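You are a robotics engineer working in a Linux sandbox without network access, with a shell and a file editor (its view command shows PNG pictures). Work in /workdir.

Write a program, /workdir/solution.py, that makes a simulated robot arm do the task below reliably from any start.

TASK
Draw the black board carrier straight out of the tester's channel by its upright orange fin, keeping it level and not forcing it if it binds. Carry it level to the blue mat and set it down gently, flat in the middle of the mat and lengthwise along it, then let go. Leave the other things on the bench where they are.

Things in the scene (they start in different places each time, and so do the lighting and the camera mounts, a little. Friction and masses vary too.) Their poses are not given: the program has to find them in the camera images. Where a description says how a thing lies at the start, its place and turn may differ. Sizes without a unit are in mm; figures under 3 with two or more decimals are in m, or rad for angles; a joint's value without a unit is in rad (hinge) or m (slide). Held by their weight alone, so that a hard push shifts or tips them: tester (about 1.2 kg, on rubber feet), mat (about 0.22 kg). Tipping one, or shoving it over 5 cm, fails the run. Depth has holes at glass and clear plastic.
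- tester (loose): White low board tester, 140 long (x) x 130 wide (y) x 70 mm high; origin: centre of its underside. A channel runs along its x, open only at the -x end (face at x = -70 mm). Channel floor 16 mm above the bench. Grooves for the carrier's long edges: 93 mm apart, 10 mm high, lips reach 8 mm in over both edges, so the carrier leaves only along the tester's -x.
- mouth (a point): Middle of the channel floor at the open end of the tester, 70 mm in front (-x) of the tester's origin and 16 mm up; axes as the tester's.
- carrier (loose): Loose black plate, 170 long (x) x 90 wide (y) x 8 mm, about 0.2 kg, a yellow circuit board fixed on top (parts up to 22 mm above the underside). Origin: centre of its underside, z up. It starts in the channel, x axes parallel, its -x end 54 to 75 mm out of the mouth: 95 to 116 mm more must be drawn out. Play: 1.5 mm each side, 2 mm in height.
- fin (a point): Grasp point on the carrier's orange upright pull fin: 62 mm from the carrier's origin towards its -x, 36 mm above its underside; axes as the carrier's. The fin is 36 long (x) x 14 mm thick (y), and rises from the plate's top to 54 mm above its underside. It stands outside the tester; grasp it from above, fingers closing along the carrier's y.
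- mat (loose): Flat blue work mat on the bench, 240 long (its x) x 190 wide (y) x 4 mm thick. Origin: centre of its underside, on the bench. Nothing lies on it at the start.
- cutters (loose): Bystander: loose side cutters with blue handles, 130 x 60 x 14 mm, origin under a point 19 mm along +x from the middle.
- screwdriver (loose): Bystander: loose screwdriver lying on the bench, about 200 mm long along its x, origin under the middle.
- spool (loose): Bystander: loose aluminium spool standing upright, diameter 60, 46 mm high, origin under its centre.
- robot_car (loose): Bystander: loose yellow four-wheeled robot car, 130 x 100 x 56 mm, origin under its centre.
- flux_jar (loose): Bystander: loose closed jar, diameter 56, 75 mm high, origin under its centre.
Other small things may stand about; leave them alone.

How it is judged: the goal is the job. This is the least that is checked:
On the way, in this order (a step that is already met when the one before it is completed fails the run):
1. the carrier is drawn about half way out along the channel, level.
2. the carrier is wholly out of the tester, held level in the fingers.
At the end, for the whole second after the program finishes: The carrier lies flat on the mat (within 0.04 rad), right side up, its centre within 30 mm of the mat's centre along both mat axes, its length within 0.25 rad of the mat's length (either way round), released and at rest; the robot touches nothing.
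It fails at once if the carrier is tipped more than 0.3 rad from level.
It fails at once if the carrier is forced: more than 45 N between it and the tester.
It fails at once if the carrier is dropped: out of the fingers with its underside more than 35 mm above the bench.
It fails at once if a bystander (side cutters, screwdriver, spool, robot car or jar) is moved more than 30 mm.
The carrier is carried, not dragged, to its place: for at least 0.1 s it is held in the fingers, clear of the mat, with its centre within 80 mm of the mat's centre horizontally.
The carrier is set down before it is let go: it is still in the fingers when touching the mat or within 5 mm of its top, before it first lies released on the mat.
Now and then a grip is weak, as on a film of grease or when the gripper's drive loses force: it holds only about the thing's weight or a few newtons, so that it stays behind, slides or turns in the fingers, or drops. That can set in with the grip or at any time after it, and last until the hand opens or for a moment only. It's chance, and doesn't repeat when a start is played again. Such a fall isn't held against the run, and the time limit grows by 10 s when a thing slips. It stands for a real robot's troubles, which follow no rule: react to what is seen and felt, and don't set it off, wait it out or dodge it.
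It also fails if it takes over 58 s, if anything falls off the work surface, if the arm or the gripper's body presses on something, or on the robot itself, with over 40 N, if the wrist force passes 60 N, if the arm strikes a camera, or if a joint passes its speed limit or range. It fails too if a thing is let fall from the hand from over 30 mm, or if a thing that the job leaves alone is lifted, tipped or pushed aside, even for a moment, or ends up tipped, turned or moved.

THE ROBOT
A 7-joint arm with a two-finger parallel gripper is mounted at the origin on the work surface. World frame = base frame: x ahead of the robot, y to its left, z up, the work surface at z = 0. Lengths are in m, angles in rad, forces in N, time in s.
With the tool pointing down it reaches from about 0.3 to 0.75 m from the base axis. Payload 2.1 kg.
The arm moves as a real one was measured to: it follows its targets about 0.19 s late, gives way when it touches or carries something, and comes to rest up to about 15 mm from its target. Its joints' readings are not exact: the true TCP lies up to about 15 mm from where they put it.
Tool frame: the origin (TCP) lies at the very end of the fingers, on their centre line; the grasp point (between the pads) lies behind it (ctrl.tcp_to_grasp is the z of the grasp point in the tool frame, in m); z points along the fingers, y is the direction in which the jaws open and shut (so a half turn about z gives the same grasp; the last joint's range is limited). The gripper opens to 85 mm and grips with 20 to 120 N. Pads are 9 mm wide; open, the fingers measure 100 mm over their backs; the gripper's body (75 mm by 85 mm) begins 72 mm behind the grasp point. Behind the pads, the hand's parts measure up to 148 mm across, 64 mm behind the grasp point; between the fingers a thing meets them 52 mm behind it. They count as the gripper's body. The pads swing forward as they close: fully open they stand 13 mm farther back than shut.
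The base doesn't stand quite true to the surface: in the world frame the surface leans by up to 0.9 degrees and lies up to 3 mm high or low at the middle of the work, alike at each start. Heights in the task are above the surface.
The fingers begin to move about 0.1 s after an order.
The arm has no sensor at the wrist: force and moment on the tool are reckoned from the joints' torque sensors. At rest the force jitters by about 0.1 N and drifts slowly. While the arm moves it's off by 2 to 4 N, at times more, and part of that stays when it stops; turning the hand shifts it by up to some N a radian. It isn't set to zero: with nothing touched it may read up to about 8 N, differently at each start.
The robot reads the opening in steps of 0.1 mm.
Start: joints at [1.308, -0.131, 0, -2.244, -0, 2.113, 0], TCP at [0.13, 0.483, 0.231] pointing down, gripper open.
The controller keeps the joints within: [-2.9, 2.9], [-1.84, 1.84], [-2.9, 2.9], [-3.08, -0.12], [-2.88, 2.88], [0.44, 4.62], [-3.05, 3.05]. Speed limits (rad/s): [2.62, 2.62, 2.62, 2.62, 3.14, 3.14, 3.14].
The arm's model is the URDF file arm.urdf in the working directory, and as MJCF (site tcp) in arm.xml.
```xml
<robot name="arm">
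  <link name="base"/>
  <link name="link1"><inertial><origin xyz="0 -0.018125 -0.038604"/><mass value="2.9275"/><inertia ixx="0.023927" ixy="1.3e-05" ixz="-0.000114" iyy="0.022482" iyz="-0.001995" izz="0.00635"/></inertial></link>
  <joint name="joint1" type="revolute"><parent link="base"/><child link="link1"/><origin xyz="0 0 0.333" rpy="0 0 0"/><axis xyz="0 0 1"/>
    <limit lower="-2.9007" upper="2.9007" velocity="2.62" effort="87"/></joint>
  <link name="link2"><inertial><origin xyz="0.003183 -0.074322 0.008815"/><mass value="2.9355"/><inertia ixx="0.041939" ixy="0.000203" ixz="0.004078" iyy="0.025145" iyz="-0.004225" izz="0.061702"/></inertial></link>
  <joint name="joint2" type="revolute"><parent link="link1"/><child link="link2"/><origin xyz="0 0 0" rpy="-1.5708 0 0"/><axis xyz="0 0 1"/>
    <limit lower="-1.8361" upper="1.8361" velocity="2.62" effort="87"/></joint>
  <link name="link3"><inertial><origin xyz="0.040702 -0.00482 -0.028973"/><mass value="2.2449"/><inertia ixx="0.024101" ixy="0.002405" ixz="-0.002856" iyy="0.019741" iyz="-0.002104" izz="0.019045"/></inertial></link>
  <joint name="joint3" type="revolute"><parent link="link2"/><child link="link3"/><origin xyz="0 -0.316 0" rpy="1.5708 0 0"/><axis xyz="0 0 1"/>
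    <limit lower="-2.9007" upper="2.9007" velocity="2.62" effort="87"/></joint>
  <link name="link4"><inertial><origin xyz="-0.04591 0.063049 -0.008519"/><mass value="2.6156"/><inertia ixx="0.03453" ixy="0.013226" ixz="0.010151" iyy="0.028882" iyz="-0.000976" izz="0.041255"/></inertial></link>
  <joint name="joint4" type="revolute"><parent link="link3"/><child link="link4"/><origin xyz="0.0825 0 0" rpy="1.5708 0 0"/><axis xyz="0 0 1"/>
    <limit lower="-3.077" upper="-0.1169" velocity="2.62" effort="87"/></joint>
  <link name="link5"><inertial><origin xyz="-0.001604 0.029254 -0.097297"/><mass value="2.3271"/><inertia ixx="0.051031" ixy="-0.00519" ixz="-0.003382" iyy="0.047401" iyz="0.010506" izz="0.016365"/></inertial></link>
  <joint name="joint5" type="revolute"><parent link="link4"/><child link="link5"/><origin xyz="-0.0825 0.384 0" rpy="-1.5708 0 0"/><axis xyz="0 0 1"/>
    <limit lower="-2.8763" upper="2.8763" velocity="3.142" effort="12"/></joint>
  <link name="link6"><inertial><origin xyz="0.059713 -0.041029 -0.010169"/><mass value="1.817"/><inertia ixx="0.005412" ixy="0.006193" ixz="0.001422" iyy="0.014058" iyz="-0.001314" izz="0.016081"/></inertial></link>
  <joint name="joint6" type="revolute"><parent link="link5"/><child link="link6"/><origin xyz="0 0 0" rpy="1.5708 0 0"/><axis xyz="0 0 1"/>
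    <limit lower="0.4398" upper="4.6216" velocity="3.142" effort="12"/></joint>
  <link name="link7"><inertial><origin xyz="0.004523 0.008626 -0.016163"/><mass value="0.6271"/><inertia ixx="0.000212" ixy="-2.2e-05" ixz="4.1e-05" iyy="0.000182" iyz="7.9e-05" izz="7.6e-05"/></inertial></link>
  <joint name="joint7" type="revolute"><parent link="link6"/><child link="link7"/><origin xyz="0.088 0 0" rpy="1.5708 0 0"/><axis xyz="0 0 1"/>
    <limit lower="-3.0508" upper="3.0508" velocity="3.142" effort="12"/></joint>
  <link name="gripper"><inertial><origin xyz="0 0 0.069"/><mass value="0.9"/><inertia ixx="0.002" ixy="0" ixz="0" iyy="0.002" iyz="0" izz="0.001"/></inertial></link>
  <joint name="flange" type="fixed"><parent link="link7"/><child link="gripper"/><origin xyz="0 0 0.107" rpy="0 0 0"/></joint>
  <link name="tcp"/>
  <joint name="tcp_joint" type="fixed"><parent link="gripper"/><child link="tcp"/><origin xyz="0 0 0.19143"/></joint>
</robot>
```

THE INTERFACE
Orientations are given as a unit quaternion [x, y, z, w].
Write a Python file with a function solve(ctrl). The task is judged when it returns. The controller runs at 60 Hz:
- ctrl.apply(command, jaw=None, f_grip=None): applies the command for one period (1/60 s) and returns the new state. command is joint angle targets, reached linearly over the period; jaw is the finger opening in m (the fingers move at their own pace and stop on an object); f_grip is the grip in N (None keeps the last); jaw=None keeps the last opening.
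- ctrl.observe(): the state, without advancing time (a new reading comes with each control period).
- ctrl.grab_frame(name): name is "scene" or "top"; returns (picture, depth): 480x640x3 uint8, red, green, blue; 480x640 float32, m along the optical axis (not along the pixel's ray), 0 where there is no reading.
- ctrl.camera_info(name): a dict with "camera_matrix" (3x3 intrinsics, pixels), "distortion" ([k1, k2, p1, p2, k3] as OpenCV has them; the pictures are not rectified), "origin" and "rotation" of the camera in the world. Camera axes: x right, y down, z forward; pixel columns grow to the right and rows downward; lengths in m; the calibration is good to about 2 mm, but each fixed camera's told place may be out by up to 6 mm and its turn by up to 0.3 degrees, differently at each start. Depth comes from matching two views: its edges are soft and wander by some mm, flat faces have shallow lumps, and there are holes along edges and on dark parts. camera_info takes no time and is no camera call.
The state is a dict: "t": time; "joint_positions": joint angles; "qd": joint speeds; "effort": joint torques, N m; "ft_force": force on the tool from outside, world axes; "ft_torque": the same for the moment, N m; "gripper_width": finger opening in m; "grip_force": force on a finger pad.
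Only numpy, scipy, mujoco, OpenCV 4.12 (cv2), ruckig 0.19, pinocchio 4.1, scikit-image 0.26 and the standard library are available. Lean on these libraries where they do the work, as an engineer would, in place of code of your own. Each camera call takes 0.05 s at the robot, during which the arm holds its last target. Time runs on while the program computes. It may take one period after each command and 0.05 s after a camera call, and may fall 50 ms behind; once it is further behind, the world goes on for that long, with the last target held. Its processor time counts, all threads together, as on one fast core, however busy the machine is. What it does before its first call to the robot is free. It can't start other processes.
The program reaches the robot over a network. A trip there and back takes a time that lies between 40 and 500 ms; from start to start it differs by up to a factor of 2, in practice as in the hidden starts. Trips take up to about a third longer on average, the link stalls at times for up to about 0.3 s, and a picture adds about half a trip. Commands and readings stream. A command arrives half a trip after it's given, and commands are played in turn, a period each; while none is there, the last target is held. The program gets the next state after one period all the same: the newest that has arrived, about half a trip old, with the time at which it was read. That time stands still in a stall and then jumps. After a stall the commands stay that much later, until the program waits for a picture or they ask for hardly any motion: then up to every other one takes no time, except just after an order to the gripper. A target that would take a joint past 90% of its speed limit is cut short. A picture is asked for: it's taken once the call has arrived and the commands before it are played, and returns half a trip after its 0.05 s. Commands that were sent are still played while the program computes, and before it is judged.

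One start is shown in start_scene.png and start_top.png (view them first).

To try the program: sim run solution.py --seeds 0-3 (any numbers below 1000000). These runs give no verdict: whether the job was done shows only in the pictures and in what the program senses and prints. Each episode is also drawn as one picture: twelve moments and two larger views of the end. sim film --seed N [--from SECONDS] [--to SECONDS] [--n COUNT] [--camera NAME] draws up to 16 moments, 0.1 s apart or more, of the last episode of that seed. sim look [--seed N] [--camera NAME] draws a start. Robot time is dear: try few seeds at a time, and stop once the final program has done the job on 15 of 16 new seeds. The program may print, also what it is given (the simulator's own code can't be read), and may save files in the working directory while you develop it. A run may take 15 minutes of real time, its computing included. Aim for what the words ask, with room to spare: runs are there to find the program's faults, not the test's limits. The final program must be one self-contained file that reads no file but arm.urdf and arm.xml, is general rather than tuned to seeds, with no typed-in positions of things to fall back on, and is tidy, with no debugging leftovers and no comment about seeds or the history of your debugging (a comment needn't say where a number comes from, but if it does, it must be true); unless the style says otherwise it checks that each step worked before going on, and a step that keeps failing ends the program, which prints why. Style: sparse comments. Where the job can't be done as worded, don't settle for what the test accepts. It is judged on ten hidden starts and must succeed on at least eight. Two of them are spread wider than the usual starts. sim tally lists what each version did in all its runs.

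View /workdir/start_scene.png

View /workdir/start_top.png

```bash
cd /workdir; ls -la; cat arm.xml; sim --help; sim run --help; nproc
```

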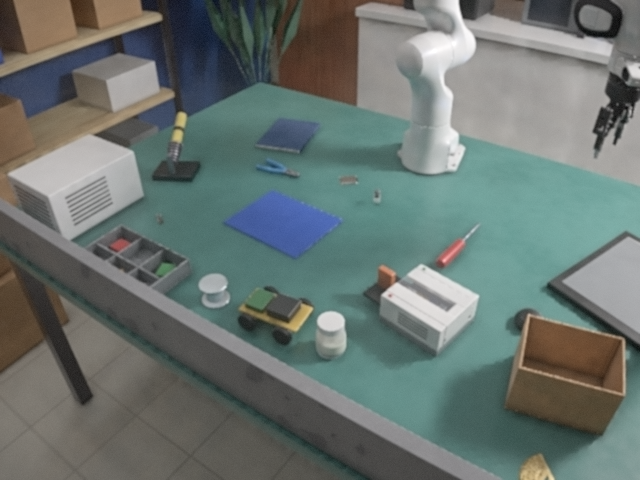

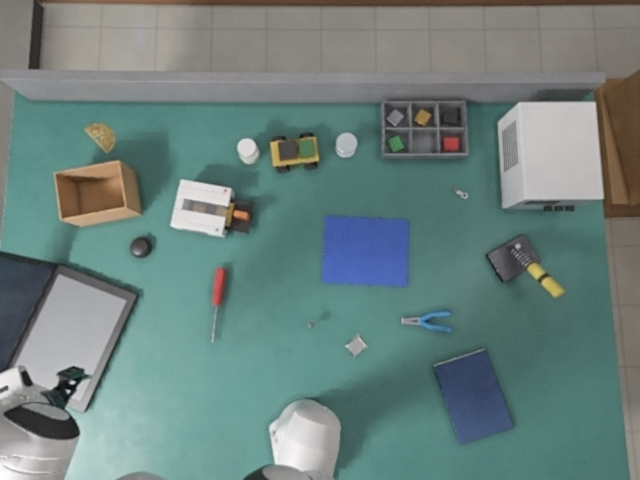

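```text
total 772
drwxr-xr-x  3 agent agent   4096 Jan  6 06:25 .
drwxr-xr-x 23 root  root    4096 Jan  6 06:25 ..
-rw-r--r--  1 agent agent   3549 Jan  1  1970 arm.urdf
-rw-r--r--  1 agent agent   2519 Jan  1  1970 arm.xml
drwxr-xr-x  2 agent agent   4096 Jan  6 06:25 pics
-rw-r--r--  1 agent agent 398597 Jan  1  1970 start_scene.png
-rw-r--r--  1 agent agent 366295 Jan  1  1970 start_top.png
<mujoco model="arm">
  <compiler angle="radian" eulerseq="XYZ"/>
  <worldbody>
    <body name="link1" pos="0 0 0.333" euler="0 0 0">
      <joint name="joint1" axis="0 0 1" range="-2.9007 2.9007" armature="0.175"/>
      <inertial pos="0 -0.018125 -0.038604" mass="2.9275" fullinertia="0.023927 0.022482 0.00635 1.3e-05 -0.000114 -0.001995"/>
      <body name="link2" pos="0 0 0" euler="-1.5708 0 0">
        <joint name="joint2" axis="0 0 1" range="-1.8361 1.8361" armature="0.14"/>
        <inertial pos="0.003183 -0.074322 0.008815" mass="2.9355" fullinertia="0.041939 0.025145 0.061702 0.000203 0.004078 -0.004225"/>
        <body name="link3" pos="0 -0.316 0" euler="1.5708 0 0">
          <joint name="joint3" axis="0 0 1" range="-2.9007 2.9007" armature="0.111"/>
          <inertial pos="0.040702 -0.00482 -0.028973" mass="2.2449" fullinertia="0.024101 0.019741 0.019045 0.002405 -0.002856 -0.002104"/>
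          <body name="link4" pos="0.0825 0 0" euler="1.5708 0 0">
            <joint name="joint4" axis="0 0 1" range="-3.077 -0.1169" armature="0.136"/>
            <inertial pos="-0.04591 0.063049 -0.008519" mass="2.6156" fullinertia="0.03453 0.028882 0.041255 0.013226 0.010151 -0.000976"/>
            <body name="link5" pos="-0.0825 0.384 0" euler="-1.5708 0 0">
              <joint name="joint5" axis="0 0 1" range="-2.8763 2.8763" armature="0.0451"/>
              <inertial pos="-0.001604 0.029254 -0.097297" mass="2.3271" fullinertia="0.051031 0.047401 0.016365 -0.00519 -0.003382 0.010506"/>
              <body name="link6" pos="0 0 0" euler="1.5708 0 0">
                <joint name="joint6" axis="0 0 1" range="0.4398 4.6216" armature="0.0313"/>
                <inertial pos="0.059713 -0.041029 -0.010169" mass="1.817" fullinertia="0.005412 0.014058 0.016081 0.006193 0.001422 -0.001314"/>
                <body name="link7" pos="0.088 0 0" euler="1.5708 0 0">
                  <joint name="joint7" axis="0 0 1" range="-3.0508 3.0508" armature="0.0281"/>
                  <inertial pos="0.004523 0.008626 -0.016163" mass="0.6271" fullinertia="0.000212 0.000182 7.6e-05 -2.2e-05 4.1e-05 7.9e-05"/>
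                  <body name="gripper" pos="0 0 0.107" euler="0 0 0">
                    <inertial pos="0 0 0.069" mass="0.9" diaginertia="0.002 0.002 0.001"/>
                    <site name="tcp" pos="0 0 0.19143"/>
                  </body>
                </body>
              </body>
            </body>
          </body>
        </body>
      </body>
    </body>
  </worldbody>
</mujoco>usage: sim [-h] {run,look,film,tally} ...

positional arguments:
  {run,look,film,tally}

options:
  -h, --help            show this help message and exit
usage: sim run [-h] [--seeds SEEDS] [--film] program

positional arguments:
  program

options:
  -h, --help     show this help message and exit
  --seeds SEEDS
  --film
4
```

```bash
cd /workdir; mkdir -p data; cat > grab.py <<'E'
import numpy as np, pickle, time, os
def solve(ctrl):
    s=ctrl.observe()
    d={}
    for n in ("top","scene"):
        d[n]=[ctrl.grab_frame(n) for _ in range(3)]
        d[n+"_info"]=ctrl.camera_info(n)
    d["s"]=s
    print(s, ctrl.observe()["t"], ctrl.tcp_to_grasp, [a for a in dir(ctrl) if not a.startswith('_')])
    print(d["top_info"],d["scene_info"])
    k=len(os.listdir("data"))
    pickle.dump(d,open(f"data/g{time.time():.3f}.pkl","wb"))
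E
time sim run grab.py --seeds 0-1; ls data pics; sim look --help; sim tally
```

```text
seed 0: ran (1.97 s)
  peaks (forces smoothed over 0.04 s; joint_speed as a share of its limit): {'wrist_N': 0.06, 'joint_speed': 0.0}
  printed:
    {'t': 0.0, 'joint_positions': array([ 1.30797502e+00, -1.32186009e-01, -1.93338938e-04, -2.24302330e+00,
           -1.69872202e-07,  2.11285495e+00,  2.14885453e-05]), 'qd': array([-2.00655304e-03, -3.53871954e-04, -1.57340959e-03,  3.83380423e-04,
            1.04090068e-03,  2.85337902e-03, -9.74461174e-05]), 'effort': array([  1.06132388, -28.31375134,   0.90241648,  23.80394604,
             1.1492735 ,   1.7746394 ,  -0.22114784]), 'ft_force': array([ 2.7248449 ,  3.07920003, -5.02000246]), 'ft_torque': array([ 0.40501257, -0.68888046, -0.20358015]), 'grip_force': 0.0, 'gripper_width': 0.08541} 0.6583 -0.0187 ['PlanningError', 'apply', 'camera_info', 'grab_frame', 'observe', 'tcp_to_grasp']
    {'camera_matrix': array([[454.29372102,   0.        , 316.36867003],
           [  0.        , 454.29372102, 230.70471821],
           [  0.        ,   0.        ,   1.        ]]), 'distortion': array([0.03279704, 0.        , 0.        , 0.        , 0.        ]), 'origin': array([ 0.35184477, -0.01671147,  1.27191628]), 'rotation': array([-0.70296589,  0.70772432, -0.05269165,  0.04678486])} {'camera_matrix': array([[538.85764106,   0.        , 321.59769973],
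           [  0.        , 538.85764106, 233.73191106],
           [  0.        ,   0.        ,   1.        ]]), 'distortion': array([-0.13604514,  0.        ,  0.        ,  0.        ,  0.        ]), 'origin': array([1.33103978, 0.5486505 , 0.79194175]), 'rotation': array([ 0.41509416,  0.79103616, -0.39646713, -0.21159502])}
seed 1: ran (2.01 s)
  peaks (forces smoothed over 0.04 s; joint_speed as a share of its limit): {'wrist_N': 0.06, 'joint_speed': 0.0}
  printed:
    {'t': 0.0, 'joint_positions': array([ 1.30798873e+00, -1.32173443e-01, -2.12461398e-04, -2.24303695e+00,
            3.70357055e-06,  2.11289122e+00, -5.61402297e-06]), 'qd': array([-0.00171989,  0.00037415,  0.00216665,  0.00207926,  0.00128697,
            0.00136538,  0.00046418]), 'effort': array([  0.65368037, -26.53332716,   0.56562144,  24.79264159,
             0.63921394,   3.10876381,  -0.21399117]), 'ft_force': array([-0.13764423, -4.47408141, -1.33598822]), 'ft_torque': array([-0.21475022,  0.05902318, -0.19128214]), 'grip_force': 0.0, 'gripper_width': 0.08541} 0.6833 -0.0187 ['PlanningError', 'apply', 'camera_info', 'grab_frame', 'observe', 'tcp_to_grasp']
    {'camera_matrix': array([[454.29372102,   0.        , 316.36867003],
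           [  0.        , 454.29372102, 230.70471821],
           [  0.        ,   0.        ,   1.        ]]), 'distortion': array([0.03279704, 0.        , 0.        , 0.        , 0.        ]), 'origin': array([ 0.33443333, -0.00600766,  1.29298777]), 'rotation': array([-0.69812606,  0.71209065, -0.0539446 ,  0.05135067])} {'camera_matrix': array([[538.85764106,   0.        , 321.59769973],
           [  0.        , 538.85764106, 233.73191106],
           [  0.        ,   0.        ,   1.        ]]), 'distortion': array([-0.13604514,  0.        ,  0.        ,  0.        ,  0.        ]), 'origin': array([1.33366118, 0.52699799, 0.7536892 ]), 'rotation': array([ 0.42432115,  0.78300819, -0.39870341, -0.21882717])}
2 run
data:
g1799216776.525.pkl
g1799216776.733.pkl

pics:
usage: sim look [-h] [--seed SEED] [--camera CAMERA]

options:
  -h, --help       show this help message and exit
  --seed SEED
  --camera CAMERA
version 1, grab.py: 2 runs, on seeds 0-1; peak wrist force 0 N, highest fall 0 mm, largest shift of a thing to be left alone 0 mm
The program as it stands hasn't run.

real	0m5.205s
user	0m0.027s
sys	0m0.000s
```

```bash
cd /workdir; for s in 2 3 4 5 6 7 8 9; do sim look --seed $s --camera top; done; ls pics
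```

```text
picture: /workdir/pics/look_1.png
picture: /workdir/pics/look_2.png
picture: /workdir/pics/look_3.png
picture: /workdir/pics/look_4.png
picture: /workdir/pics/look_5.png
picture: /workdir/pics/look_6.png
picture: /workdir/pics/look_7.png
picture: /workdir/pics/look_8.png
look_1.png
look_2.png
look_3.png
look_4.png
look_5.png
look_6.png
look_7.png
look_8.png
```

```bash
cd /workdir; python3 -c "
import cv2,numpy as np
I=[cv2.imread(f'pics/look_{i}.png') for i in range(1,9)];print(I[0].shape)
I=[cv2.resize(i,(640,480)) for i in I]
cv2.imwrite('m.png',np.vstack([np.hstack(I[0:3]),np.hstack(I[3:6]),np.hstack(I[6:8]+[I[0]*0])]))
import pickle,glob
rows=[]
for f in sorted(glob.glob('data/g*')):
  d=pickle.load(open(f,'rb'))
  r=[]
  for n,lo,hi in (('top',1.1,1.35),('scene',0.7,1.5)):
    im,dp=d[n][0]
    c=cv2.applyColorMap(np.clip((dp-lo)/(hi-lo)*255,0,255).astype('u1'),cv2.COLORMAP_TURBO);c[dp==0]=0
    r+=[np.hstack([im[...,::-1],c])]
  rows.append(np.vstack(r))
cv2.imwrite('d.png',rows[1])
"
```

View /workdir/m.png

View /workdir/d.png

```text
(480, 640, 3)
```

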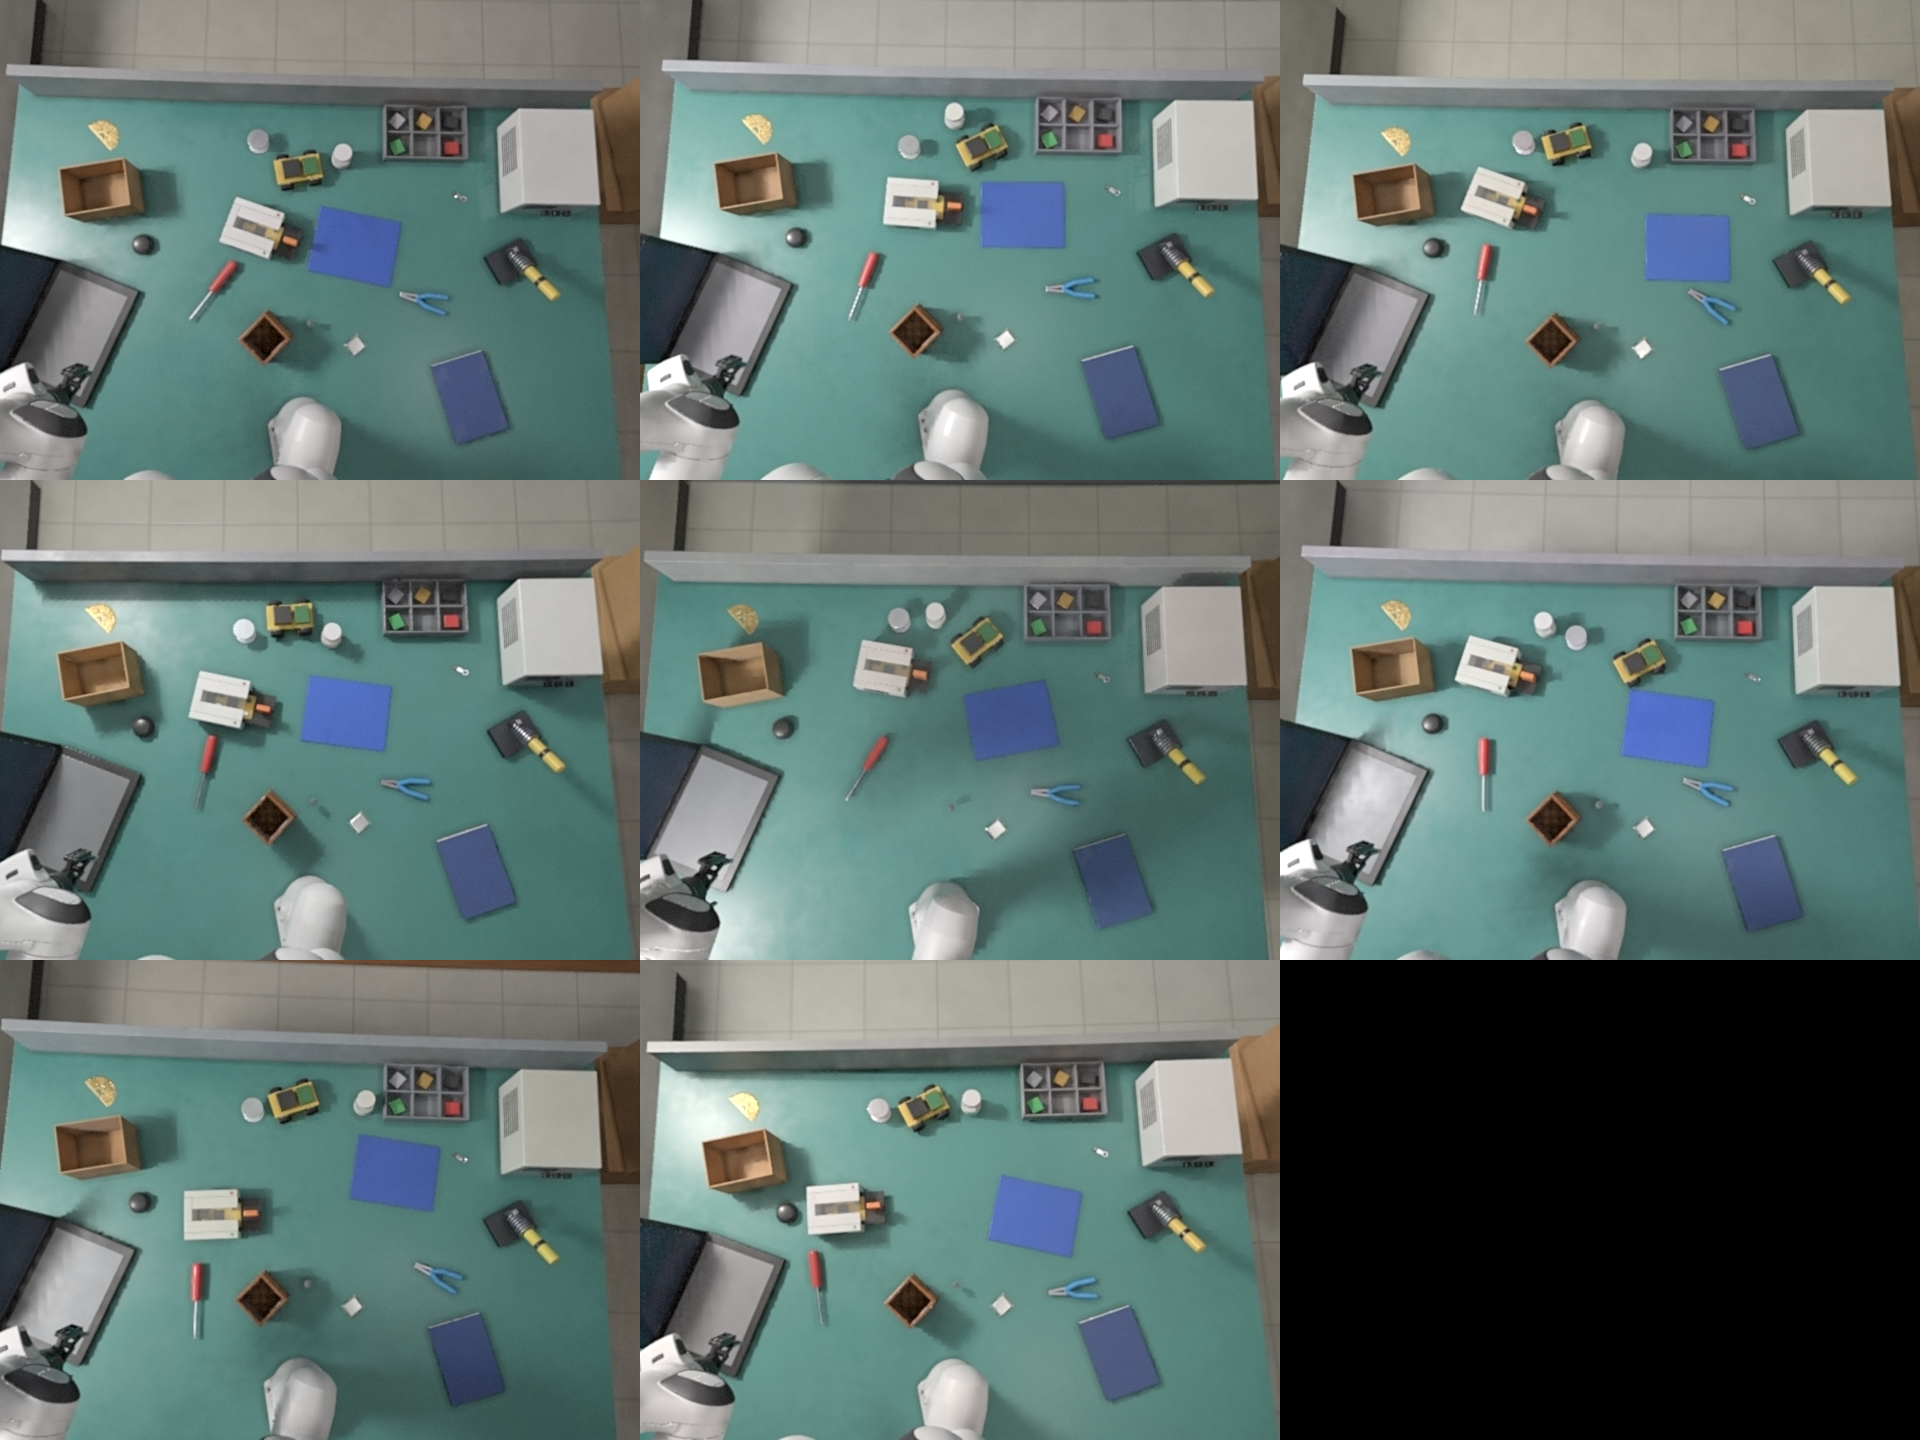

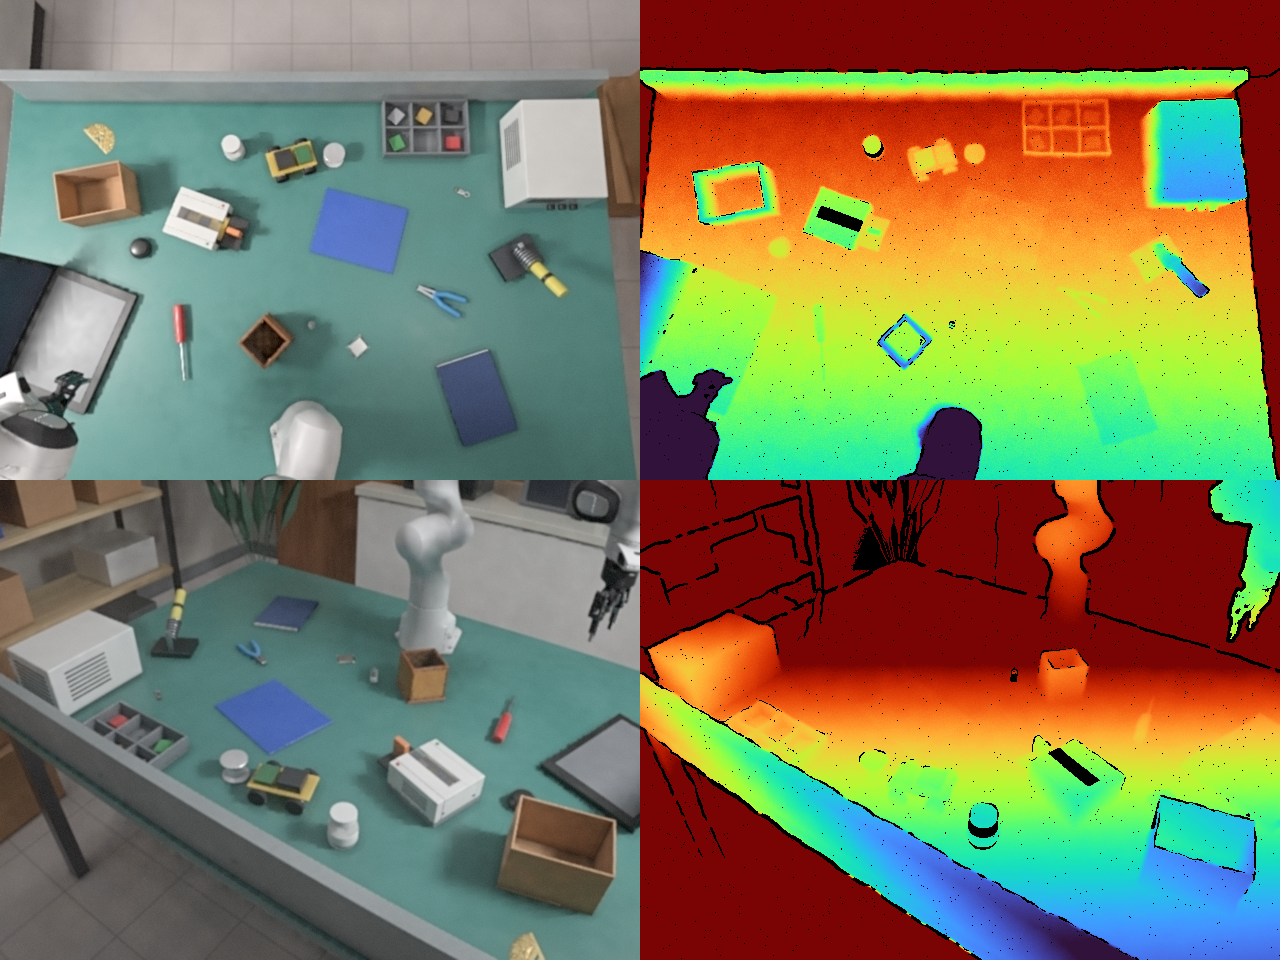

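```bash
cd /workdir; cat > v.py <<'E'
import cv2,numpy as np,pickle,glob
from scipy.spatial.transform import Rotation as Ro
def cloud(dp,info):
    K=info['camera_matrix'];u,v=np.meshgrid(np.arange(640.),np.arange(480.))
    n=cv2.undistortPoints(np.stack([u,v],-1).reshape(-1,1,2),K,info['distortion']).reshape(480,640,2)
    r=np.concatenate([n,np.ones((480,640,1))],-1)@Ro.from_quat(info['rotation']).as_matrix().T
    return info['origin']+r*dp[...,None]
rows=[]
for f in sorted(glob.glob('data/g*')):
  d=pickle.load(open(f,'rb'))
  r=[]
  for n,(x,y) in (('top',(155,165)),('scene',(370,240))):
    im,dp=d[n][0]
    P=cloud(dp,d[n+'_info'])
    hsv=cv2.cvtColor(im,cv2.COLOR_RGB2HSV)
    m=(abs(hsv[...,0]-82.)<10)&(hsv[...,1]>60)&(dp>0)&(abs(P[...,2])<.03)&(P[...,0]>.25)&(P[...,0]<.8)&(abs(P[...,1])<.45)
    A=np.c_[P[m][:,:2]-[.5,0],np.ones(m.sum())];c=np.linalg.lstsq(A,P[m][:,2],rcond=None)[0]
    print(n,c,np.std(A@c-P[m][:,2]), np.std((d[n][1][1]-dp)[m&(d[n][1][1]>0)]))
    h=P[...,2]-(P[...,0]-.5)*c[0]-P[...,1]*c[1]-c[2]
    col=cv2.applyColorMap(np.clip((h+.005)/.085*255,0,255).astype('u1'),cv2.COLORMAP_TURBO);col[dp==0]=0
    for I in (im[...,::-1],col): r.append(cv2.resize(I[y:y+110,x:x+120],None,fx=4,fy=4,interpolation=cv2.INTER_CUBIC if I is not col else 0))
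  rows.append(np.hstack(r))
cv2.imwrite('d.png',np.vstack(rows))
E
python3 v.py
```

View /workdir/d.png

```text
top [-0.00570546 -0.00099359 -0.00152583] 0.0029171457922961717 0.0038616804
scene [-0.00429926 -0.00276156 -0.00701663] 0.0020781942070363514 0.0036215032
top [-0.00506019 -0.00444194  0.00543388] 0.0029011259636498895 0.003753241
scene [-0.00839134 -0.00306922  0.005037  ] 0.0022447845544947185 0.003786041
```

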